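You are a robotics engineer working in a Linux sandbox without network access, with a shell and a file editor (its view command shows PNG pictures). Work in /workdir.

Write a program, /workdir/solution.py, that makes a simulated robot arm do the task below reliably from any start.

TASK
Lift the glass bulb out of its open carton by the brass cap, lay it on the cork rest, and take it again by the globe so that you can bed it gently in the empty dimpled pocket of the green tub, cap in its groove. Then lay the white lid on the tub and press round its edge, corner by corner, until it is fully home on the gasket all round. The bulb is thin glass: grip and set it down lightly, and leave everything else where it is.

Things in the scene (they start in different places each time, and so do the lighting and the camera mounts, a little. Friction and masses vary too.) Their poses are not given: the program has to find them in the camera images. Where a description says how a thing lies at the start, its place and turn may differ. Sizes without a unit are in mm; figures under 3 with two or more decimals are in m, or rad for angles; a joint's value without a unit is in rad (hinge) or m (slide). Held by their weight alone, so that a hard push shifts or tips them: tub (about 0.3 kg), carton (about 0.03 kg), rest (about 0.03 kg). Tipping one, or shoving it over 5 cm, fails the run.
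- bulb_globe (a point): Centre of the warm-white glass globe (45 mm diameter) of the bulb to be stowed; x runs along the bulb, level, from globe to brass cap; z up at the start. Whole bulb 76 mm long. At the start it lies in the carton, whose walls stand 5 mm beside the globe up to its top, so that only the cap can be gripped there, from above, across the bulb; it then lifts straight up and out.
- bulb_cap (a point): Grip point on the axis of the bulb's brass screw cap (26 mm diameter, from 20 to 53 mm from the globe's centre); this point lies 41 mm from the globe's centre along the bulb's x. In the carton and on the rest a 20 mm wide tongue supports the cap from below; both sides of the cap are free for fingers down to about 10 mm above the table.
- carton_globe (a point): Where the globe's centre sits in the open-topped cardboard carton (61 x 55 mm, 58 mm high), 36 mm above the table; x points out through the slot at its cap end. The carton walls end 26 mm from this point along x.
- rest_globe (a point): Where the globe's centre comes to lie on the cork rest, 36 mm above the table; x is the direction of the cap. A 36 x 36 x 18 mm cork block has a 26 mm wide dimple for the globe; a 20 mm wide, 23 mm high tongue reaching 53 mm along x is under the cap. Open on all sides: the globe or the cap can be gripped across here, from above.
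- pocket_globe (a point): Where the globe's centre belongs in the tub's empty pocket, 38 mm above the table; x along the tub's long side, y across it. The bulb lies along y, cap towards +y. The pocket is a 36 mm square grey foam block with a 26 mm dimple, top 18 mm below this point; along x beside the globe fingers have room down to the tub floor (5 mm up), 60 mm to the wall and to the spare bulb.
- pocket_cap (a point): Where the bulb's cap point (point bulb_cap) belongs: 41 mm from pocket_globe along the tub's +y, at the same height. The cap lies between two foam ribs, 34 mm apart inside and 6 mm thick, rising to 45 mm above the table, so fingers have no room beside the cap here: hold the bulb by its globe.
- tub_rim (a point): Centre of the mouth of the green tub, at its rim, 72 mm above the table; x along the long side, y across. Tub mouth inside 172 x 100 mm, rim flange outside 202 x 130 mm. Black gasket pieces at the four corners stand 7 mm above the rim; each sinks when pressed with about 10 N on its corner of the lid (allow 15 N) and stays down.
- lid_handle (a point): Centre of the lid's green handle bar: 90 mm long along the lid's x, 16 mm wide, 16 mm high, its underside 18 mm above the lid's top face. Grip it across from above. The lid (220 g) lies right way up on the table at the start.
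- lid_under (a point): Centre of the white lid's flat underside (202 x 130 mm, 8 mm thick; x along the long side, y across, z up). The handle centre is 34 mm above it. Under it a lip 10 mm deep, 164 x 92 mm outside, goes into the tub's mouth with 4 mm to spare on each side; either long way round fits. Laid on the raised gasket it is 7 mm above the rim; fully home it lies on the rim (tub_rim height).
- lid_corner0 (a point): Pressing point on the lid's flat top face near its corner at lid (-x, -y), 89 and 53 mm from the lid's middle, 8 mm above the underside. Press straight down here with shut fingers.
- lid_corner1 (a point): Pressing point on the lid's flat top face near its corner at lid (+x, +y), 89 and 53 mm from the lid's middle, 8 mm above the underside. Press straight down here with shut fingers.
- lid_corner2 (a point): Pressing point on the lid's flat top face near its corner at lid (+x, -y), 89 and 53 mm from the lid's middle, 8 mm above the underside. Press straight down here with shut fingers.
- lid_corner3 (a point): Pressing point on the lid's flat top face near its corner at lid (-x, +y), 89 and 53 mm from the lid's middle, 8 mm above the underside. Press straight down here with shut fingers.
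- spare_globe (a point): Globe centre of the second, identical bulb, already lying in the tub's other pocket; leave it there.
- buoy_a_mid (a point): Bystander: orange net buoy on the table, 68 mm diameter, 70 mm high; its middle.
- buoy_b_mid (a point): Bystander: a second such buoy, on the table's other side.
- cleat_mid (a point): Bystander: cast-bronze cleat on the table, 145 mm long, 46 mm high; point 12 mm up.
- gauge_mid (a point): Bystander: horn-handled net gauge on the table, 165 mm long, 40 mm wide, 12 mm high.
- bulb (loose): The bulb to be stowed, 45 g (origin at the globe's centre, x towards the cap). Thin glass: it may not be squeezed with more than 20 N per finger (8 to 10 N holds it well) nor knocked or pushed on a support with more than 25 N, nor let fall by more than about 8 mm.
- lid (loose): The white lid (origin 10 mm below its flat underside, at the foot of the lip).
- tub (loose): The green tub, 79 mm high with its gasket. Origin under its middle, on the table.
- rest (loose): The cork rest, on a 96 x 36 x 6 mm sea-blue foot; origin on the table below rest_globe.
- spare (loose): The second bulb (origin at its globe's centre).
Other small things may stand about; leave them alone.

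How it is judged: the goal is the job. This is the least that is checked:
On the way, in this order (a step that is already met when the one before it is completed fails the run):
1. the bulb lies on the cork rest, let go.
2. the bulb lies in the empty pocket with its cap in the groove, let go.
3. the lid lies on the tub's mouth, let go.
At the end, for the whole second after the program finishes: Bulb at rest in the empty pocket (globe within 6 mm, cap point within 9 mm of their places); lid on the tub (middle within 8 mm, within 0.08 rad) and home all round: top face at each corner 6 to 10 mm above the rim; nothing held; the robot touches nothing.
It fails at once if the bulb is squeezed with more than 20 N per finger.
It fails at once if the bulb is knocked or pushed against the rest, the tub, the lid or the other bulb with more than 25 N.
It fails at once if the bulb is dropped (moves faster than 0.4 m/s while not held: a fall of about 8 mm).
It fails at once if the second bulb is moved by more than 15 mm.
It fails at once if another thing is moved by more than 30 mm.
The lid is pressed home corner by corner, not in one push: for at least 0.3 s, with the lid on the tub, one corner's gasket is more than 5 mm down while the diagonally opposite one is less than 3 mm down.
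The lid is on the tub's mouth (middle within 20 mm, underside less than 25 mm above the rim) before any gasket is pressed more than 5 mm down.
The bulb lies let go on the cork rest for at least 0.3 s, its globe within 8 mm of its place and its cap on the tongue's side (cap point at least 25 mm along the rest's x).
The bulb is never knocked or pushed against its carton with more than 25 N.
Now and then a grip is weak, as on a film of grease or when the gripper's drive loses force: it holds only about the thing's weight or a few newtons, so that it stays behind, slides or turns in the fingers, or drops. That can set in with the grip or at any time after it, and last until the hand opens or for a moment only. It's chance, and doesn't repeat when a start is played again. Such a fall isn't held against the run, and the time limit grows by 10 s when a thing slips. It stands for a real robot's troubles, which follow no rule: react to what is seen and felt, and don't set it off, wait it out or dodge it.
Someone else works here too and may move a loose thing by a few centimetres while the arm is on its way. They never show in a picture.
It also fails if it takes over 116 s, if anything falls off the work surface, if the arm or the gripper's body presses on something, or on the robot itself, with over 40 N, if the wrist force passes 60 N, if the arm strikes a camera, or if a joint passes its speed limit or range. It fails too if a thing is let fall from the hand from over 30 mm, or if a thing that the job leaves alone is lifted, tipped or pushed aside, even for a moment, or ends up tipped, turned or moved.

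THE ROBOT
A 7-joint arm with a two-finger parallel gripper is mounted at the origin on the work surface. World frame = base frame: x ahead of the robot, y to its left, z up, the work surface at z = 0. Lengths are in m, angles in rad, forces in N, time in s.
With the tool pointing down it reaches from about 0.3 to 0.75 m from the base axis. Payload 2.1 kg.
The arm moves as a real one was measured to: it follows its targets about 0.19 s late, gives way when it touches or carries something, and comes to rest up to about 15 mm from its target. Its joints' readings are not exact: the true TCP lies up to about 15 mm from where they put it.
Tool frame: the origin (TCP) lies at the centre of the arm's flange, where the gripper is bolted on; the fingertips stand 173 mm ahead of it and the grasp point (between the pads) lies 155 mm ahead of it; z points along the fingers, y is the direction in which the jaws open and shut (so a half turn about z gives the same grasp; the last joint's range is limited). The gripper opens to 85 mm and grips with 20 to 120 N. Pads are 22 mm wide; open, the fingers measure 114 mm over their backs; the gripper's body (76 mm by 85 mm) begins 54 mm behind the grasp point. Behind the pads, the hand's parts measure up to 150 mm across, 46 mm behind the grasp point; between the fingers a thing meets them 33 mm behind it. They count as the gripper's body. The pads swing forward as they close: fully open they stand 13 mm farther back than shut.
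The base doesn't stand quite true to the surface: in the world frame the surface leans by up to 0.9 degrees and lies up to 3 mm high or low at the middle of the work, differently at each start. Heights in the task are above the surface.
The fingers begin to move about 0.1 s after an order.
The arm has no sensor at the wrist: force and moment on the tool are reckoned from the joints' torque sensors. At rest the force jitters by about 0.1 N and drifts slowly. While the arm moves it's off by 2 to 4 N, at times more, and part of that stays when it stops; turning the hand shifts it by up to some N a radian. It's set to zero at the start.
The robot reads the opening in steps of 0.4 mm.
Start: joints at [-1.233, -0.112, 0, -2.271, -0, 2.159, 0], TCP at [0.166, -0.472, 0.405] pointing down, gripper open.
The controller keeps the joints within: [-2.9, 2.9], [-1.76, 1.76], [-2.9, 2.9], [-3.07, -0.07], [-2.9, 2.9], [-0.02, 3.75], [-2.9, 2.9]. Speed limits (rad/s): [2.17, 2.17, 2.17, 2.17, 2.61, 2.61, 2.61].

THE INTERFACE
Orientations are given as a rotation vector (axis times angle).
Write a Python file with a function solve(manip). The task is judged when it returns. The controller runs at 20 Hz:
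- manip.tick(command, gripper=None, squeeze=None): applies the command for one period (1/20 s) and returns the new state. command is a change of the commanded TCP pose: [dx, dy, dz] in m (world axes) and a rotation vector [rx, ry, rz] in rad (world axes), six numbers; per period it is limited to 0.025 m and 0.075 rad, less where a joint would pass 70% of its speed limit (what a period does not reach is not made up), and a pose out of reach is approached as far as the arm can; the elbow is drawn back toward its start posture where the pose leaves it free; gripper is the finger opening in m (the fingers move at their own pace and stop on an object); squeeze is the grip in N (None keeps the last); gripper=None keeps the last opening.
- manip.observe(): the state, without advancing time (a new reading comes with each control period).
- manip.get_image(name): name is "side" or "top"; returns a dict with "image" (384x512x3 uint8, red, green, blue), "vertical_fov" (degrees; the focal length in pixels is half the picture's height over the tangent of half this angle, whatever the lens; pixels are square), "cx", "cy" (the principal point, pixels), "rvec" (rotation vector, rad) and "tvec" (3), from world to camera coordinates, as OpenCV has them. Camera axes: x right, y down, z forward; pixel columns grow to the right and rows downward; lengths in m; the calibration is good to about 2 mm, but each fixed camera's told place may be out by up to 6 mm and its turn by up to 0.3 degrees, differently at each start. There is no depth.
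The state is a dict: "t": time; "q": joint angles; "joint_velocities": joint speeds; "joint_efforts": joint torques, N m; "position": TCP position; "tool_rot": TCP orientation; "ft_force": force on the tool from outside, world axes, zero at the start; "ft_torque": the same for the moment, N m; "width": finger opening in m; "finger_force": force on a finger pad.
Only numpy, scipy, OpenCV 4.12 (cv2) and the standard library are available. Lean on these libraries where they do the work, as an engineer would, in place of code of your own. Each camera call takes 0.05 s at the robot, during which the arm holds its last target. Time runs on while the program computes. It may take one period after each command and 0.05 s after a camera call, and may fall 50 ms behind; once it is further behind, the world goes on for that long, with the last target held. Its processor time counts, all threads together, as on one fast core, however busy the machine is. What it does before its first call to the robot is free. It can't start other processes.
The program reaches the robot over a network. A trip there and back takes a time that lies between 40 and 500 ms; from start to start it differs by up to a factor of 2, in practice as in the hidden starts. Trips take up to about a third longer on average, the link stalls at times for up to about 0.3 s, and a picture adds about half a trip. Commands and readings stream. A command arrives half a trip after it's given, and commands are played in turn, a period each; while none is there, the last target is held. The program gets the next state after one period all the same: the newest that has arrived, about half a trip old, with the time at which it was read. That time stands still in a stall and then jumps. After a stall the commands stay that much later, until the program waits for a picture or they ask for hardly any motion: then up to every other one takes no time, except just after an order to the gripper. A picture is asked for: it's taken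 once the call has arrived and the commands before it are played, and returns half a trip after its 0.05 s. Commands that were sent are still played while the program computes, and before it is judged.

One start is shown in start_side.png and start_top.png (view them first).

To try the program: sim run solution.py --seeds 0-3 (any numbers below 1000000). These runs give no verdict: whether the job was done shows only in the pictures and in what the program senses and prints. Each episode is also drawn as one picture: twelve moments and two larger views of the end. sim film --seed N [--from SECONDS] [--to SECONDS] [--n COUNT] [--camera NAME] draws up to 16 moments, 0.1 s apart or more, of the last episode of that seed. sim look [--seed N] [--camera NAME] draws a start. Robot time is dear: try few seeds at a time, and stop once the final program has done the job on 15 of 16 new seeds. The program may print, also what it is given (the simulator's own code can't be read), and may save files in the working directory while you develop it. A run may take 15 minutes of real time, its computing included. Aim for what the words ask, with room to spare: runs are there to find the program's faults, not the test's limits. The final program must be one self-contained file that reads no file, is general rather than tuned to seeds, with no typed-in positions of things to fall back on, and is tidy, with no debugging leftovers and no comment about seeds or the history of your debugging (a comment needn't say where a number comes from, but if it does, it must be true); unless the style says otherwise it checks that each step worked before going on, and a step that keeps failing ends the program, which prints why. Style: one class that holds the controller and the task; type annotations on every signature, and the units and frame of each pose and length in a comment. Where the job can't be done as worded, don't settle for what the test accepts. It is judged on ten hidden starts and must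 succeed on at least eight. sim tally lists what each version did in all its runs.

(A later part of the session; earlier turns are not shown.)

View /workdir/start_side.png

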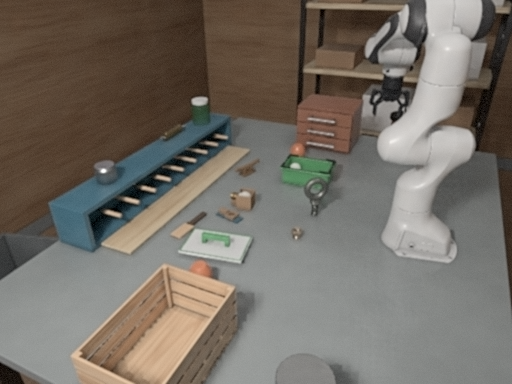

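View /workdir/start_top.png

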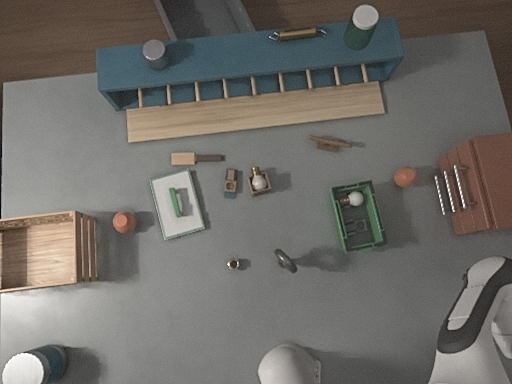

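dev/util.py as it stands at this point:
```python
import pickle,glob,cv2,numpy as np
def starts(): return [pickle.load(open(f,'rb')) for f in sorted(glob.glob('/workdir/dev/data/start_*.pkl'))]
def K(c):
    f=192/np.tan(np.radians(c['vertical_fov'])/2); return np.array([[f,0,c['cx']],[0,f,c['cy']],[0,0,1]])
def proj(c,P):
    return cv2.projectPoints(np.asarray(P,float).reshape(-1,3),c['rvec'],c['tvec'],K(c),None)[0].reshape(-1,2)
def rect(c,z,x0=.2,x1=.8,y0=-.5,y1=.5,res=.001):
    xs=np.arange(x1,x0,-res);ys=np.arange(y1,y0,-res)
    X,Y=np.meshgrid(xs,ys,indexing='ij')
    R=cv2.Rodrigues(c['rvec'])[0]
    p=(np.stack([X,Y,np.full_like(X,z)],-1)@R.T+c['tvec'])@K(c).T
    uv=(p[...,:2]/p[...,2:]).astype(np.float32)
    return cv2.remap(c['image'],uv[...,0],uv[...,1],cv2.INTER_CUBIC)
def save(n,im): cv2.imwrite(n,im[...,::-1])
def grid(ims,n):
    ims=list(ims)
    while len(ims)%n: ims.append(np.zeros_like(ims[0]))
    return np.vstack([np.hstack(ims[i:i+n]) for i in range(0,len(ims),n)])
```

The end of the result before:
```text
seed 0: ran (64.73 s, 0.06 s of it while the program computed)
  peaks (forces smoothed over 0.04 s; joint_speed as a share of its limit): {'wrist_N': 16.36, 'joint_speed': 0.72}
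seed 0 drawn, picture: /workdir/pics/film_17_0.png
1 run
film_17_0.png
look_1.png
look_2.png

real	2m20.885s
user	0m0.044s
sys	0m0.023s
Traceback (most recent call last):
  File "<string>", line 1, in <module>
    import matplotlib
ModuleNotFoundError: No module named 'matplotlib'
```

```bash
cd /workdir/dev; cat > an1.py <<'E'
from util import *
from scipy.spatial.transform import Rotation as Rot
np.set_printoptions(precision=1,suppress=True,linewidth=200)
log,im=pickle.load(open('probe1.pkl','rb'))
for i,l in enumerate(log):
    if (l['tag'] in('steps',) and i%13==4) or (l['tag']in('grip','touch') and i%3==0) or (l['tag'] not in ('steps','grip','touch') and i%6==0):
        e=(Rot.from_rotvec(l['tool_rot'])*Rot.from_rotvec(l['cR']).inv()).as_rotvec()
        print(i,l['tag'],'%.2f'%l['t'],l['cp']*1e3,(l['position']-l['cp'])*1e3,e*1e3,l['ft_force'],'%.1f %.1f'%(l['width']*1e3,l['finger_force']))
save('/tmp/a.png',grid([x['top']['image'] for x in im],4))
save('/tmp/b.png',grid([x['side']['image'] for x in im],4))
E
python3 an1.py
```

View /tmp/a.png

View /tmp/b.png

```text
0 m1 0.53 [ 166.3 -471.4  405.5] [-0.4 -0.4  0.1] [-0.  -0.  -1.9] [-0.1 -0.2 -0.2] 85.4 0.0
6 m1 0.82 [ 186.8 -451.8  402.2] [-20.5 -19.9   3.4] [ -0.1  -0.  -90. ] [-0.6 -0.3  0.3] 85.4 0.0
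12 m1 1.12 [ 233.7 -407.   394.7] [-47.  -54.3   7.8] [   4.6    5.5 -223.2] [-1.7 -1.  -0.4] 85.4 0.0
18 m1 1.43 [ 296.8 -346.6  384.6] [-61.6 -74.   10. ] [  10.4   22.1 -307. ] [-3.6  0.6 -1.1] 85.4 0.0
24 m1 1.72 [ 362.3 -283.9  374.1] [-65.9 -77.   11.9] [   3.4   23.9 -335. ] [-5.4 -0.  -1.5] 85.4 0.0
30 m1 2.02 [ 416.  -232.6  365.5] [-56.3 -59.9  12.7] [  -6.6   19.8 -284.5] [-7.9 -0.2 -1.6] 85.4 0.0
36 m1 2.32 [ 446.1 -203.8  360.6] [-38.9 -29.8   9.7] [ -14.2   12.1 -175.5] [-9.8 -1.6 -0.3] 85.4 0.0
42 m1 2.62 [ 450. -200.  360.] [-11.3  -2.1   4.3] [ -3.8   8.1 -49.4] [-8.5 -3.5 -0.9] 85.4 0.0
48 m1 2.92 [ 450. -200.  360.] [-2.2  3.5  1.8] [  3.7   7.9 -15.1] [-9.3 -4.3 -1.3] 85.4 0.0
54 m1 3.23 [ 450. -200.  360.] [-2.7  1.9  2. ] [  5.8   6.5 -14.7] [-8.5 -3.8 -1.3] 85.4 0.0
60 m1 3.52 [ 450. -200.  360.] [-2.5  2.2  2.2] [  7.3   5.4 -13.8] [-9.1 -3.7 -1.3] 85.4 0.0
66 m1 3.82 [ 450. -200.  360.] [-2.5  2.2  2.2] [  9.    4.6 -13.8] [-9.  -3.8 -1.4] 85.4 0.0
82 steps 5.17 [ 453. -200.  360.] [-2.8  2.2  2.1] [11.5  2.9 -9.4] [-10.3  -4.   -1.5] 85.4 0.0
95 steps 5.82 [ 456. -200.  360.] [-2.9  2.   2. ] [12.2  1.6 -5.2] [-10.2  -3.8  -1.6] 85.4 0.0
108 steps 6.47 [ 459. -200.  360.] [-2.9  1.8  1.9] [12.7  0.5 -1.7] [-9.8 -3.5 -1.5] 85.4 0.0
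121 steps 7.12 [ 456. -200.  360.] [-0.4  0.5  1.8] [13.   0.5 -3.5] [-9.8 -3.  -1.7] 85.4 0.0
134 steps 7.77 [ 453. -200.  360.] [ 2.2 -0.5  1.8] [13.1  0.4 -5. ] [-8.5 -2.5 -1.9] 85.4 0.0
147 steps 8.42 [ 450. -200.  360.] [ 4.6 -1.5  1.6] [13.2  1.  -6.4] [-8.4 -2.5 -1.3] 85.4 0.0
160 steps 9.07 [ 447. -200.  360.] [ 6.1 -2.1 -0.1] [14.6  4.5 -8. ] [-8.1 -3.  -0.8] 85.4 0.0
173 steps 9.72 [ 447. -197.  360.] [ 6.8 -2.2 -0.7] [15.3  5.9 -2. ] [-8.8 -4.6 -1.1] 85.4 0.0
186 steps 10.37 [ 447. -194.  360.] [ 7.3 -2.7 -1.4] [16.   7.3  3. ] [-8.6 -4.9 -0.3] 85.4 0.0
199 steps 11.03 [ 447. -191.  360.] [ 7.2 -3.  -1.3] [16.2  7.6  8. ] [-8.9 -4.4 -0.2] 85.4 0.0
212 steps 11.68 [ 447. -188.  360.] [ 7.1 -3.1 -1.3] [16.3  8.  10.5] [-9.3 -4.5 -0.7] 85.4 0.0
225 steps 12.32 [ 447. -188.  363.] [ 6.8 -3.2 -1.5] [14.2  2.8 10.1] [-9.3 -3.3 -1.9] 85.4 0.0
238 steps 12.97 [ 447. -188.  366.] [ 6.7 -3.1 -1.9] [12.3 -2.  10.2] [-8.8 -3.1 -1.7] 85.4 0.0
251 steps 13.62 [ 447. -188.  369.] [ 6.6 -3.  -2.4] [10.3 -6.7 10.4] [-10.   -2.8  -1.6] 85.4 0.0
264 steps 14.27 [ 447. -188.  366.] [ 6.  -2.8 -0.4] [11.3 -4.8 10.2] [-10.   -2.9  -0.7] 85.4 0.0
277 steps 14.92 [ 447. -188.  363.] [ 4.8 -2.4  0.8] [13.1 -0.9 10. ] [-9.  -3.2 -0.6] 85.4 0.0
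290 steps 15.57 [ 447. -188.  360.] [ 3.7 -2.   2. ] [14.8  2.8  9.8] [-9.2 -3.7 -0.6] 85.4 0.0
294 tilt 15.77 [ 447.1 -184.2  358.7] [ 3.6 -5.8  3.3] [14.7 33.  10. ] [-9.1 -3.9 -0.5] 85.4 0.0
300 tilt 16.07 [ 447.8 -166.   352.5] [  4.1 -22.8   8.9] [  7.1 162.8  12.9] [-10.2  -3.5  -0.5] 85.4 0.0
306 tilt 16.38 [ 448.7 -139.4  343.4] [  8.8 -35.9   9.4] [ -8.  254.7   3.6] [-12.   -4.7  -0.7] 85.4 0.0
312 tilt 16.68 [ 449.5 -114.6  335. ] [ 10.6 -33.2   8.4] [ -1.4 247.9  -3.4] [-9.8 -3.5 -3.7] 85.4 0.0
318 tilt 16.97 [ 450.  -101.   330.3] [  6.2 -18.9   9. ] [ 10.1 158.7   0.6] [-8.7 -5.7 -5.3] 85.4 0.0
324 tilt 17.27 [ 450. -100.  330.] [-2.7 -5.5  4.8] [14.9 56.9  5.9] [-8.1 -5.1 -5.4] 85.4 0.0
330 tilt 17.57 [ 450. -100.  330.] [-1.2 -3.4  3.3] [14.6 31.3 11.7] [-8.7 -6.  -6.5] 85.4 0.0
336 tilt 17.87 [ 450. -100.  330.] [-0.8 -3.8  2.8] [14.7 31.1 10.9] [-9.2 -5.7 -6.1] 85.4 0.0
342 tilt 18.75 [ 450. -100.  330.] [-0.8 -3.8  2.8] [14.8 31.  10.8] [-9.  -5.6 -6.3] 85.4 0.0
348 tilt 19.06 [ 450. -100.  330.] [-0.7 -3.8  2.8] [14.8 31.  10.9] [-9.  -5.7 -6.1] 65.1 0.0
354 tilt 19.35 [ 450. -100.  330.] [-0.8 -3.8  2.8] [14.8 30.9 10.8] [-9.  -5.6 -6.2] 20.3 0.0
360 tilt 19.65 [ 450. -100.  330.] [-0.8 -3.8  2.8] [14.8 30.9 10.9] [-8.9 -5.6 -6.2] 0.0 0.0
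366 tilt 20.48 [452.9 -79.  327.1] [ -3.7 -24.8   5.6] [14.9 49.8 10.7] [-8.6 -5.5 -6.2] 0.0 0.0
372 tilt 20.78 [460.4 -24.  319.6] [-11.1 -67.2  11.6] [19.3 79.2  6.2] [-8.2 -5.7 -5.2] 0.0 0.0
378 tilt 21.08 [469.6  44.  310.4] [-17.4 -91.2  15.8] [18.5 96.2  9.6] [-7.3 -4.9 -4.8] 0.0 0.0
384 tilt 21.39 [477.1  99.  302.9] [ -22.  -119.4   15.3] [ 19.6 113.    3.8] [-7.7 -4.  -3.4] 0.0 0.0
390 tilt 21.68 [480. 120. 300.] [ -20.4 -119.5   13.2] [ 11.5 119.2  -5.4] [-6.3 -3.7 -6.8] 0.0 0.0
396 tilt 21.99 [480. 120. 300.] [-17.7 -93.4  11.3] [  2.6 118.8   7.2] [-7.  -2.9 -5. ] 0.0 0.0
402 tilt 22.28 [480. 120. 300.] [-14.4 -92.2  12.9] [ -3.4 114.8  -1.1] [-7.8 -1.9 -6.1] 0.0 0.0
408 tilt 22.58 [480. 120. 300.] [-12.  -93.1  15.4] [ -5.1 108.5  -5.8] [-7.1 -1.7 -6.1] 0.0 0.0
414 m2 23.44 [483.9 114.8 300. ] [-15.9 -86.3  14.1] [-7.1 68.6 -8. ] [-6.7 -2.3 -5.6] 0.0 0.0
420 m2 23.73 [502.5  90.  300. ] [-30.3 -66.1  14. ] [-12.1 -97.5   3.3] [-7.4 -3.8 -4.2] 34.5 0.0
426 m2 24.04 [529.7  53.7 300. ] [-44.6 -44.1   4.5] [ -23.  -277.8    5.1] [-6.6 -2.2 -7.2] 79.0 0.0
432 m2 24.33 [555.1  19.9 300. ] [-58.8 -26.9  13.1] [ -36.8 -484.5    3.4] [-6.6 -4.1 -4.8] 85.1 0.0
438 m2 24.64 [569.    1.3 300. ] [-61.4 -31.6  14. ] [  21.7 -444.    14.7] [-8.8 -1.7 -2.1] 85.1 0.0
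444 m2 24.93 [570.   0. 300.] [-52.4 -49.9  14.1] [  21.5 -312.6   10.4] [-9.7 -1.7 -2.8] 85.1 0.0
450 m2 25.24 [570.   0. 300.] [-47.8 -52.7  11.4] [  -4.8 -280.     7.6] [-9.4 -3.3 -2.6] 85.1 0.0
456 m2 25.53 [570.   0. 300.] [-45.6 -51.8   7.3] [ -17.5 -262.2    7.2] [-9.2 -3.1 -1.4] 85.1 0.0
462 m2 26.38 [570.   -1.9 300.2] [-44.4 -51.4   8.8] [  -2.2 -255.2   -2.9] [-9.6 -4.4 -2.2] 85.1 0.0
468 m2 26.68 [570.  -29.6 302.9] [-44.3 -23.4   5.3] [  16.3 -252.9 -138.3] [-9.9 -4.3 -2.1] 85.1 0.0
474 m2 26.92 [570.  -84.6 308.2] [-44.   18.8  -0.2] [  49.1 -252.1 -349. ] [-9.9 -3.4 -3.2] 85.1 0.0
480 m2 27.29 [ 570. -155.  315.] [-46.3  35.3  -0.4] [ 109.4 -235.5 -493.9] [-8.2 -5.2 -4.1] 85.1 0.0
486 m2 27.59 [ 570.  -225.4  321.8] [-48.5  70.9  -0.6] [ 180.3 -180.5 -606.2] [-10.3  -3.8  -2.3] 85.1 0.0
492 m2 27.88 [ 570.  -280.4  327.1] [-55.   51.4   7.7] [ 230.9 -111.9 -545.2] [-10.8  -7.6  -2.6] 85.1 0.0
498 m2 28.18 [ 570.  -308.1  329.8] [-55.3  15.1  11.9] [ 261.3  -64.2 -356.3] [ -8.6 -11.4  -4.2] 85.1 0.0
504 m2 28.48 [ 570. -310.  330.] [-53.  -29.8  13.4] [ 261.9  -33.8 -126.4] [ -5.9 -13.2  -3. ] 85.1 0.0
510 m2 28.78 [ 570. -310.  330.] [-49.5 -49.   12.5] [258.8 -20.4 -30.1] [ -5.2 -11.6  -2.6] 85.1 0.0
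516 m2 29.08 [ 570. -310.  330.] [-46.7 -48.6  11.4] [259.3 -17.2 -10.9] [ -6.1 -12.7  -2.5] 85.1 0.0
522 m2 30.11 [ 569.2 -309.1  330. ] [-45.5 -51.7   9.5] [266.2 -16.5  18.5] [ -5.7 -13.1  -3. ] 85.1 0.0
528 m2 30.41 [ 557.6 -295.7  330. ] [-33.6 -64.7   9.2] [265.7 -34.  152.7] [ -5.2 -13.2  -3.2] 65.9 0.0
534 m2 30.72 [ 534.5 -269.   330. ] [-10.5 -90.2   8.8] [265.8 -66.9 382.4] [ -5.7 -13.7  -2.4] 18.5 0.0
540 m2 31.02 [ 505. -235.  330.] [   8.8 -111.     7.6] [ 234.6 -115.5  549.4] [ -6.3 -14.8  -2.1] 0.0 0.0
546 m2 31.31 [ 475.5 -201.   330. ] [  15.1 -119.     7.8] [ 178.1 -181.3  605.4] [ -6.5 -12.   -4. ] 0.0 0.0
552 m2 31.61 [ 452.4 -174.3  330. ] [   8.8 -109.9    8.1] [ 106.2 -226.2  524.1] [-10.2  -9.8  -2.1] 0.0 0.0
558 m2 31.91 [ 440.8 -160.9  330. ] [ -8.9 -89.3   8.1] [  58.1 -254.3  324.8] [-7.4 -7.1 -2.4] 0.0 0.0
564 m2 32.21 [ 440.  -160.   321.6] [-28.9 -64.1  17.5] [  31.2 -256.8  104.6] [-9.  -4.6 -2.1] 0.0 0.0
570 m2 32.51 [ 440.  -160.   283.7] [-39.1 -55.   56.5] [  21.7 -258.6   19.4] [-8.4 -3.1 -2.7] 0.0 0.0
576 m2 32.82 [ 440.  -160.   236.3] [-45.1 -54.2  90.2] [   6.  -261.4    7.7] [-10.2  -3.5   0.9] 0.0 0.0
582 m2 33.11 [ 440.  -160.   207.1] [-47.8 -53.2  77.8] [   3.6 -262.    -5.2] [-9.5 -2.6  0.5] 0.0 0.0
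588 m2 33.41 [ 440. -160.  205.] [-49.6 -50.8  33.9] [   6.4 -258.    -4.1] [-7.6 -3.1 -1.2] 0.0 0.0
594 m2 33.71 [ 440. -160.  205.] [-47.8 -48.6  13.8] [   8.1 -251.6   -0.1] [-8.8 -2.7 -2.6] 0.0 0.0
600 m2 34.01 [ 440. -160.  205.] [-46.6 -50.3  14. ] [   8.6 -254.8   -2. ] [-9.5 -2.9 -2.5] 0.0 0.0
606 touch 35.00 [ 440. -160.  204.] [-46.6 -50.4  15.1] [  11.3 -257.2   -3.7] [-9.4 -3.  -2.3] 0.0 0.0
609 touch 35.14 [ 440.  -160.   202.5] [-46.5 -50.4  16.6] [  11.3 -257.2   -3.6] [-9.3 -2.9 -2.4] 0.0 0.0
612 touch 35.29 [ 440. -160.  201.] [-46.4 -50.3  18.1] [  11.1 -257.9   -3.5] [-9.6 -3.1 -2.3] 0.0 0.0
615 touch 35.45 [ 440.  -160.   199.5] [-46.4 -50.2  19. ] [  10.6 -258.2   -3.7] [-9.5 -3.3 -2.2] 0.0 0.0
618 touch 35.60 [ 440. -160.  198.] [-46.5 -50.1  19. ] [  10.  -257.6   -3.6] [-9.4 -4.  -1.8] 0.0 0.0
621 touch 35.74 [ 440.  -160.   196.5] [-46.7 -50.   19. ] [   9.4 -256.7   -2.9] [-9.3 -3.9 -1.7] 0.0 0.0
624 touch 35.89 [ 440. -160.  195.] [-46.9 -50.   18.9] [   8.9 -255.9   -2. ] [-9.7 -4.  -1. ] 0.0 0.0
627 touch 36.05 [ 440.  -160.   193.5] [-47.1 -49.9  18.8] [   8.3 -255.3   -1.2] [-9.3 -4.3 -0.1] 0.0 0.0
630 touch 36.20 [ 440. -160.  192.] [-47.2 -49.8  18.9] [   8.  -255.    -0.8] [-8.8 -4.1  0.1] 0.0 0.0
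633 touch 36.34 [ 440.  -160.   190.5] [-47.3 -49.8  19. ] [   7.9 -255.    -0.6] [-9.  -3.8 -0.5] 0.0 0.0
636 touch 36.50 [ 440. -160.  189.] [-47.2 -49.8  19. ] [   7.8 -255.    -0.6] [-9.3 -3.4 -0.6] 0.0 0.0
639 touch 36.65 [ 440.  -160.   187.5] [-47.2 -49.8  19. ] [   7.8 -255.    -0.5] [-9.8 -3.4 -0.6] 0.0 0.0
642 touch 36.80 [ 440. -160.  186.] [-47.2 -49.8  19. ] [   7.7 -254.9   -0.4] [-9.7 -3.5 -0.3] 0.0 0.0
645 touch 36.95 [ 440.  -160.   184.5] [-47.2 -49.8  19. ] [   7.6 -254.9   -0.4] [-9.  -3.  -0.1] 0.0 0.0
648 touch 37.10 [ 440. -160.  183.] [-47.2 -49.8  19. ] [   7.6 -254.9   -0.4] [-9.  -3.5 -0.3] 0.0 0.0
651 touch 37.24 [ 440.  -160.   181.5] [-47.2 -49.8  19.1] [   7.5 -254.9   -0.5] [-9.2 -4.1 -0.1] 0.0 0.0
654 touch 37.40 [ 440. -160.  180.] [-47.2 -49.8  19. ] [   7.6 -255.    -0.8] [-8.8 -4.3  0. ] 0.0 0.0
657 touch 37.55 [ 440.  -160.   178.5] [-47.2 -49.8  19. ] [   7.7 -255.2   -1.2] [-8.5 -4.6 -0. ] 0.0 0.0
660 touch 37.70 [ 440. -160.  177.] [-47.2 -49.8  19.1] [   7.8 -255.4   -1.8] [-9.1 -4.9 -0. ] 0.0 0.0
663 touch 37.84 [ 440.  -160.   175.5] [-47.2 -49.8  19.2] [   8.  -255.7   -2.6] [-8.8 -4.8  0.3] 0.0 0.0
666 touch 38.00 [ 440. -160.  174.] [-47.2 -49.8  19.1] [   8.2 -256.    -3.6] [-8.9 -4.5 -0. ] 0.0 0.0
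669 touch 38.15 [ 440.  -160.   172.5] [-47.3 -49.8  19.1] [   8.5 -256.5   -4.9] [-8.9 -5.  -0.3] 0.0 0.0
672 touch 38.29 [ 440. -160.  171.] [-47.3 -49.7  19.2] [   8.9 -256.9   -6.2] [-8.2 -4.9 -0.4] 0.0 0.0
675 touch 38.44 [ 440.  -160.   169.5] [-47.4 -49.7  19.2] [   9.2 -257.4   -7.7] [-7.7 -5.2 -0.1] 0.0 0.0
678 touch 38.59 [ 440. -160.  168.] [-47.5 -49.7  19.2] [   9.6 -258.    -9.3] [-7.8 -5.  -0.4] 0.0 0.0
681 touch 38.74 [ 440.  -160.   166.5] [-47.5 -49.7  19.3] [  10.  -258.6  -11. ] [-7.9 -4.3 -0.7] 0.0 0.0
684 touch 38.89 [ 440. -160.  165.] [-47.6 -49.7  19.3] [  10.1 -259.   -11.3] [-7.6 -4.7 -0.8] 0.0 0.0
687 touch 39.04 [ 440.  -160.   163.5] [-47.7 -49.9  19.3] [   9.7 -258.9   -8.7] [-7.8 -3.7 -0.9] 0.0 0.0
690 touch 39.20 [ 440. -160.  162.] [-47.8 -50.2  19.2] [   9.  -258.6   -5. ] [-8.3 -2.8 -1.1] 0.0 0.0
693 touch 39.35 [ 440.  -160.   160.5] [-48.  -50.5  19.1] [   8.3 -258.3   -0.8] [-8.4 -2.7 -1. ] 0.0 0.0
696 touch 39.50 [ 440. -160.  159.] [-48.1 -50.8  19.1] [   7.5 -258.     3.8] [-8.5 -2.8 -0.8] 0.0 0.0
699 touch 39.64 [ 440.  -160.   157.5] [-48.2 -51.1  19.1] [   6.9 -257.7    7.7] [-8.1 -2.1 -0.5] 0.0 0.0
702 touch 39.80 [ 440. -160.  156.] [-48.2 -51.3  19. ] [   6.4 -257.3    9.1] [-8.3 -2.3 -0.3] 0.0 0.0
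705 touch 39.94 [ 440.  -160.   154.5] [-48.  -51.4  20.1] [   6.5 -257.8    9. ] [-10.6  -1.    2.6] -0.0 1.5
708 touch 40.09 [ 440. -160.  153.] [-47.9 -51.6  21.6] [   7.3 -257.5    8.9] [-12.2  -0.3   4.5] -0.0 2.6
711 touch 40.25 [ 440.  -160.   151.5] [-47.9 -51.7  23. ] [   7.9 -257.     9.1] [-12.6  -0.2   6.2] -0.0 3.4
714 touch 40.40 [ 440. -160.  150.] [-47.8 -51.6  24.5] [   8.  -256.7    9.4] [-12.8   0.2   7.5] -0.0 4.0
717 touch 40.55 [ 440.  -160.   148.5] [-47.8 -51.4  26. ] [   6.8 -257.     9.7] [-13.3   0.6   8.8] -0.0 4.6
720 touch 40.70 [ 440. -160.  147.] [-47.9 -51.1  27.4] [   5.3 -257.3   10.1] [-13.7   1.1  10.2] -0.0 5.3
723 touch 40.84 [ 440.  -160.   145.5] [-47.9 -50.8  28.9] [   3.9 -257.5   10.5] [-14.4   1.6  11.4] -0.0 5.9
726 touch 40.99 [ 440. -160.  145.] [-47.9 -50.5  29.3] [   2.4 -257.7   10.9] [-14.8   1.9  12.7] -0.0 6.5
729 touch 41.14 [ 440. -160.  145.] [-48.  -50.2  29.3] [   0.8 -257.9   11.3] [-15.2   2.2  14. ] -0.0 7.2
732 touch 41.29 [ 440. -160.  145.] [-47.9 -50.   29.3] [  -0.2 -257.8   11.6] [-14.9   2.2  13.8] -0.0 7.1
735 touch 41.44 [ 440. -160.  145.] [-47.8 -49.9  29.3] [  -0.6 -257.3   11.8] [-14.9   2.5  13.8] -0.0 7.1
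738 touch 41.59 [ 440. -160.  145.] [-47.8 -49.8  29.3] [  -0.9 -256.8   11.9] [-14.9   2.4  13.7] -0.0 7.1
741 touch 41.74 [ 440. -160.  145.] [-47.7 -49.7  29.4] [  -1.3 -256.3   12. ] [-14.9   2.6  13.7] -0.0 7.1
744 touch 41.89 [ 440. -160.  145.] [-47.6 -49.6  29.4] [  -1.6 -255.9   12.1] [-15.    2.7  13.8] -0.0 7.2
750 up 42.74 [ 440.  -160.   179.4] [-47.3 -49.9  -4.7] [  -5.2 -257.7   11.9] [-9.  -2.3  2.8] 5.7 1.5
756 up 43.04 [ 440.  -160.   262.5] [-45.4 -53.  -83. ] [  -5.2 -270.     7.2] [-9.6 -2.  -3.7] 50.6 0.0
762 up 43.34 [ 440.  -160.   345.6] [-35.7 -58.8 -99.6] [  14.1 -265.2    2.4] [-9.2 -2.9 -4.7] 85.1 0.0
768 up 43.64 [ 440. -160.  380.] [-37.4 -59.3 -38.2] [  -0.7 -264.    15.4] [-9.2 -3.8 -1.6] 85.1 0.0
774 up 43.88 [ 440.  -140.3  380. ] [-42.3 -74.9   5.6] [   1.6 -277.6  -54.9] [-8.6 -3.7 -3.2] 85.1 0.0
780 up 44.24 [440.  -84.9 380. ] [ -40.8 -120.5   12.1] [  39.4 -279.4 -219.9] [-9.  -6.5 -3.2] 85.1 0.0
786 up 44.54 [440.   -3.8 380. ] [ -34.6 -162.8    8.7] [  91.4 -250.6 -366.9] [-9.  -5.5 -2.7] 85.1 0.0
792 up 44.84 [440.   88.5 380. ] [ -32.5 -178.9    9.7] [ 144.5 -209.6 -433.8] [-9.8 -7.5 -3.4] 85.1 0.0
798 up 45.15 [440.  175.1 380. ] [ -35.9 -171.6   11.8] [ 200.3 -160.  -419.6] [-10.1 -11.3  -2.8] 85.1 0.0
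804 up 45.45 [440.  240.5 380. ] [ -46.  -147.1   11.9] [ 228.1 -114.9 -339.8] [ -9.2 -12.7  -3.9] 85.1 0.0
810 up 45.74 [440.  272.8 380. ] [ -52.1 -108.7   15. ] [ 247.6  -81.6 -207.9] [ -8.2 -12.4  -1.6] 85.1 0.0
816 up 46.04 [440. 275. 380.] [-51.3 -64.4  13.5] [266.3 -55.1 -64. ] [ -7.  -13.6  -3.2] 85.1 0.0
822 up 46.34 [440. 275. 380.] [-48.5 -52.6  11.7] [270.3 -43.4 -22.8] [ -7.9 -14.6  -2.5] 85.1 0.0
828 up 47.27 [440.  275.  372.7] [-47.5 -53.9  19.3] [272.8 -39.4  -9.9] [ -7.4 -14.3  -2.7] 85.1 0.0
834 up 47.57 [440.  275.  337.5] [-47.2 -53.9  51.7] [272.9 -32.   -8.3] [ -6.9 -13.9  -2. ] 85.1 0.0
840 up 47.87 [440.  275.  286.1] [-45.5 -53.1  76.7] [267.6 -22.4 -13.7] [ -6.4 -13.6   0.1] 85.1 0.0
846 up 48.17 [440.  275.  238.1] [-45.9 -53.2  72.4] [254.3 -24.9  -7.4] [ -7.9 -14.3  -1.7] 85.1 0.0
852 up 48.48 [440.  275.  211.9] [-46.1 -53.1  49.1] [257.  -20.4  -5.4] [ -5.8 -14.2  -0.7] 85.1 0.0
858 up 48.77 [440. 275. 210.] [-47.7 -54.7  18.4] [254.1 -14.2  -4.4] [ -5.7 -12.3  -1.7] 85.1 0.0
864 up 49.08 [440. 275. 210.] [-47.2 -54.3  13.6] [254.8 -12.5  -3.8] [ -6.5 -12.5  -0.6] 85.1 0.0
870 up 49.38 [440. 275. 210.] [-46.8 -53.8  14.1] [255.8 -13.6  -3.8] [ -7.1 -12.5  -0.9] 85.1 0.0
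876 grip 50.22 [440. 275. 210.] [-46.9 -53.8  14. ] [255.8 -13.8  -3.8] [ -7.2 -12.5  -1.2] 85.1 0.0
879 grip 50.37 [440. 275. 210.] [-46.9 -53.8  14. ] [255.8 -13.8  -3.8] [ -7.  -12.5  -0.9] 85.1 0.0
882 grip 50.52 [440. 275. 210.] [-46.8 -53.9  14. ] [255.8 -14.4  -3.9] [ -6.3 -13.2   1.8] 65.9 2.3
885 grip 50.67 [440. 275. 210.] [-42.3 -53.7  17.6] [260.  -29.5  -6. ] [ -6.  -13.2   2.8] 43.4 2.3
888 grip 50.73 [440. 275. 210.] [-41.  -53.6  18.6] [261.6 -32.4  -6.3] [ -5.9 -14.    2.4] 33.1 2.4
891 grip 50.97 [440. 275. 210.] [-40.4 -52.4  19.5] [263.5 -34.3  -5.6] [ -6.2 -14.7  -0.3] 0.0 1.2
894 grip 51.12 [440. 275. 210.] [-40.6 -52.1  19.4] [263.5 -34.   -5.1] [ -6.7 -15.    0.1] 0.0 1.4
897 grip 51.27 [440. 275. 210.] [-40.6 -52.1  19.4] [263.6 -34.   -5.4] [ -6.8 -14.8   0.2] 0.0 1.4
900 grip 51.42 [440. 275. 210.] [-40.6 -52.1  19.4] [263.6 -34.   -5.6] [ -6.8 -14.8   0.3] 0.0 1.4
903 grip 51.58 [440. 275. 210.] [-40.6 -52.1  19.4] [263.5 -34.   -5.8] [ -6.5 -14.6   0.4] 0.0 1.5
906 grip 51.72 [440. 275. 210.] [-40.7 -52.1  19.4] [263.5 -34.   -5.9] [ -6.6 -14.8   0.5] 0.0 1.5
909 grip 51.87 [440. 275. 210.] [-40.7 -52.1  19.4] [263.5 -34.   -6.1] [ -6.5 -14.8   0.5] 0.0 1.5
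912 grip 52.02 [440. 275. 210.] [-40.7 -52.1  19.4] [263.5 -34.1  -6.2] [ -6.6 -14.9   0.5] 0.0 1.6
915 grip 52.73 [440. 275. 210.] [-40.7 -52.1  19.3] [263.4 -34.1  -6.4] [ -6.6 -14.9   0.5] 0.0 1.7
918 grip 52.89 [440. 275. 210.] [-40.7 -52.1  19.3] [263.4 -34.1  -6.4] [ -6.6 -14.7   0.7] 0.0 1.7
921 grip 53.04 [440. 275. 210.] [-40.7 -52.1  19.3] [263.4 -34.1  -6.4] [ -6.5 -14.8   0.4] 0.0 1.7
924 grip 53.18 [440. 275. 210.] [-40.7 -52.1  19.3] [263.4 -34.1  -6.4] [ -6.6 -14.6   0.6] 0.0 1.7
927 grip 53.33 [440. 275. 210.] [-40.7 -52.1  19.3] [263.4 -34.2  -6.4] [ -6.5 -14.8   0.6] 0.0 1.8
930 grip 53.48 [440. 275. 210.] [-40.7 -52.1  19.3] [263.4 -34.2  -6.4] [ -6.5 -14.9   0.9] 0.0 1.8
933 grip 53.64 [440. 275. 210.] [-40.7 -52.1  19.3] [263.4 -34.2  -6.4] [ -6.6 -14.9   0.7] 0.0 1.8
936 grip 53.78 [440. 275. 210.] [-40.7 -52.1  19.3] [263.4 -34.2  -6.4] [ -6.4 -14.8   0.8] 0.0 1.8
939 grip 53.93 [440. 275. 210.] [-40.7 -52.1  19.3] [263.4 -34.2  -6.4] [ -6.6 -14.9   1. ] 0.0 1.9
942 grip 54.08 [440. 275. 210.] [-40.7 -52.1  19.3] [263.4 -34.3  -6.4] [ -6.5 -14.8   0.9] 0.0 1.9
945 grip 54.23 [440. 275. 210.] [-40.7 -52.1  19.3] [263.4 -34.3  -6.4] [ -6.4 -14.9   1.2] 0.0 1.9
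948 grip 54.39 [440. 275. 210.] [-40.7 -52.1  19.3] [263.4 -34.3  -6.4] [ -6.5 -14.7   1.2] 0.0 1.9
951 grip 54.54 [440. 275. 210.] [-40.7 -52.1  19.3] [263.4 -34.3  -6.4] [ -6.4 -14.8   1.2] 0.0 1.9
954 grip 54.68 [440. 275. 210.] [-40.8 -52.1  19.3] [263.4 -34.3  -6.4] [ -6.3 -14.8   1.2] 0.0 2.0
957 grip 54.84 [440. 275. 210.] [-40.8 -52.1  19.3] [263.4 -34.3  -6.4] [ -6.3 -14.8   1.2] 0.0 2.0
960 grip 54.98 [440. 275. 210.] [-40.9 -52.   19.2] [263.5 -34.1  -6.3] [ -9.2 -15.3   4.9] 4.6 4.2
963 grip 55.14 [440. 275. 210.] [-42.  -50.2  19.3] [264.2 -33.4  -3.5] [ -7.4 -14.5  -0.7] 28.1 1.1
966 grip 55.28 [440. 275. 210.] [-42.3 -50.1  19. ] [263.9 -32.7  -3. ] [ -6.7 -14.1   0.1] 29.9 1.6
969 grip 55.43 [440. 275. 210.] [-42.3 -50.1  19. ] [263.9 -32.7  -3.1] [ -6.7 -14.1  -0.1] 29.9 1.6
972 grip 55.59 [440. 275. 210.] [-41.2 -50.9  19.5] [264.3 -34.7  -4.8] [ -5.5 -13.6   0.8] 12.1 2.0
975 grip 55.74 [440. 275. 210.] [-41.2 -51.   19.5] [264.3 -34.7  -4.8] [ -5.8 -13.4   1.1] 12.1 2.0
978 grip 55.89 [440. 275. 210.] [-41.2 -51.   19.5] [264.3 -34.7  -4.8] [ -5.9 -13.5   1.1] 12.1 2.0
981 grip 56.03 [440. 275. 210.] [-41.2 -51.   19.5] [264.3 -34.7  -4.8] [ -5.9 -13.5   1. ] 12.1 2.0
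984 grip 56.19 [440. 275. 210.] [-41.2 -51.   19.5] [264.3 -34.7  -4.8] [ -5.8 -13.6   0.8] 12.1 2.0
987 grip 56.34 [440. 275. 210.] [-41.2 -51.   19.5] [264.3 -34.7  -4.8] [ -6.  -13.4   0.9] 12.1 2.0
990 grip 56.49 [440. 275. 210.] [-41.1 -51.1  19.5] [264.3 -34.7  -5. ] [ -5.7 -14.2   0.2] 6.1 1.6
993 grip 56.64 [440. 275. 210.] [-41.1 -51.2  19.4] [264.1 -34.6  -5.4] [ -5.8 -13.9  -0.2] 0.0 1.2
996 grip 56.79 [440. 275. 210.] [-41.1 -51.2  19.4] [264.1 -34.6  -5.4] [ -6.  -13.7  -0.2] 0.0 1.2
999 grip 56.94 [440. 275. 210.] [-41.1 -51.2  19.4] [264.1 -34.6  -5.4] [ -6.  -13.8  -0.3] 0.0 1.2
1002 grip 57.08 [440. 275. 210.] [-41.1 -51.2  19.4] [264.1 -34.6  -5.4] [ -6.  -13.9  -0.3] 0.0 1.2
1008 lift 57.38 [440. 275. 218.] [-41.1 -51.2  11.4] [264.1 -34.6  -5.4] [ -6.  -13.7  -0.1] 0.0 1.2
1014 lift 57.68 [440.  275.  254.5] [-41.  -51.2 -24.6] [264.2 -35.7  -5.2] [ -7.4 -14.2  -2.6] 0.0 0.1
1020 lift 57.99 [440. 275. 300.] [-39.6 -50.9 -49. ] [264.1 -31.5   4.3] [ -6.9 -12.   -5.2] 0.0 0.0
1026 lift 58.29 [440. 275. 328.] [-39.4 -50.5 -27.7] [270.4 -32.7   5.7] [ -8.8 -14.4  -2.3] 0.0 0.0
1032 lift 58.58 [440. 275. 330.] [-41.8 -51.9   3.9] [273.9 -38.3   4.7] [ -6.5 -12.   -3.1] 0.0 0.0
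1038 lift 58.88 [440. 275. 330.] [-42.6 -52.5   9.6] [274.1 -40.6   4.1] [ -6.5 -12.3  -4.6] 0.0 0.0
1044 lift 59.18 [440. 275. 330.] [-42.6 -52.5   9.6] [273.9 -40.1   4.1] [ -6.6 -12.1  -4.5] 0.0 0.0
1050 lift 60.03 [440. 275. 330.] [-42.6 -52.4   9.7] [273.6 -40.9  15.3] [ -6.4 -12.1  -4.5] 0.0 0.0
1056 lift 60.33 [440. 275. 330.] [-42.6 -52.5   9.7] [269.3 -61.1 162.1] [ -6.5 -11.9  -4.2] 0.0 0.0
1062 lift 60.63 [440. 275. 330.] [-41.7 -52.3  10.6] [252.2 -95.2 339.4] [ -8.1 -12.8  -3.4] 0.0 0.0
1068 lift 60.93 [440. 275. 330.] [-40.1 -50.3  12.6] [ 204.9 -168.7  430.9] [ -8.8 -11.6  -1.5] 0.0 0.0
1074 lift 61.23 [440. 275. 330.] [-40.4 -49.6  11.9] [ 125.5 -219.9  409.3] [-8.9 -8.2 -2.7] 0.0 0.0
1080 lift 61.52 [440. 275. 330.] [-40.2 -49.6  11.1] [  54.7 -241.5  287.5] [-11.9  -4.4  -3.1] 0.0 0.0
1086 lift 61.83 [440. 275. 330.] [-40.3 -49.6  10.2] [  28.  -260.    92.7] [-10.1  -1.9  -3.7] 0.0 0.0
1092 lift 62.13 [440. 275. 330.] [-40.6 -49.7   9.7] [  23.1 -264.3   16.4] [-8.3 -0.6 -2.9] 0.0 0.0
1098 lift 62.43 [440. 275. 330.] [-40.5 -50.1   9.6] [  20.7 -265.8    9.8] [-9.2 -0.9 -2.9] 0.0 0.0
1104 lift 62.73 [440. 275. 330.] [-39.8 -51.4   9.8] [  19.2 -266.8    8.2] [-9.4 -1.2 -3. ] 0.0 0.0
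```

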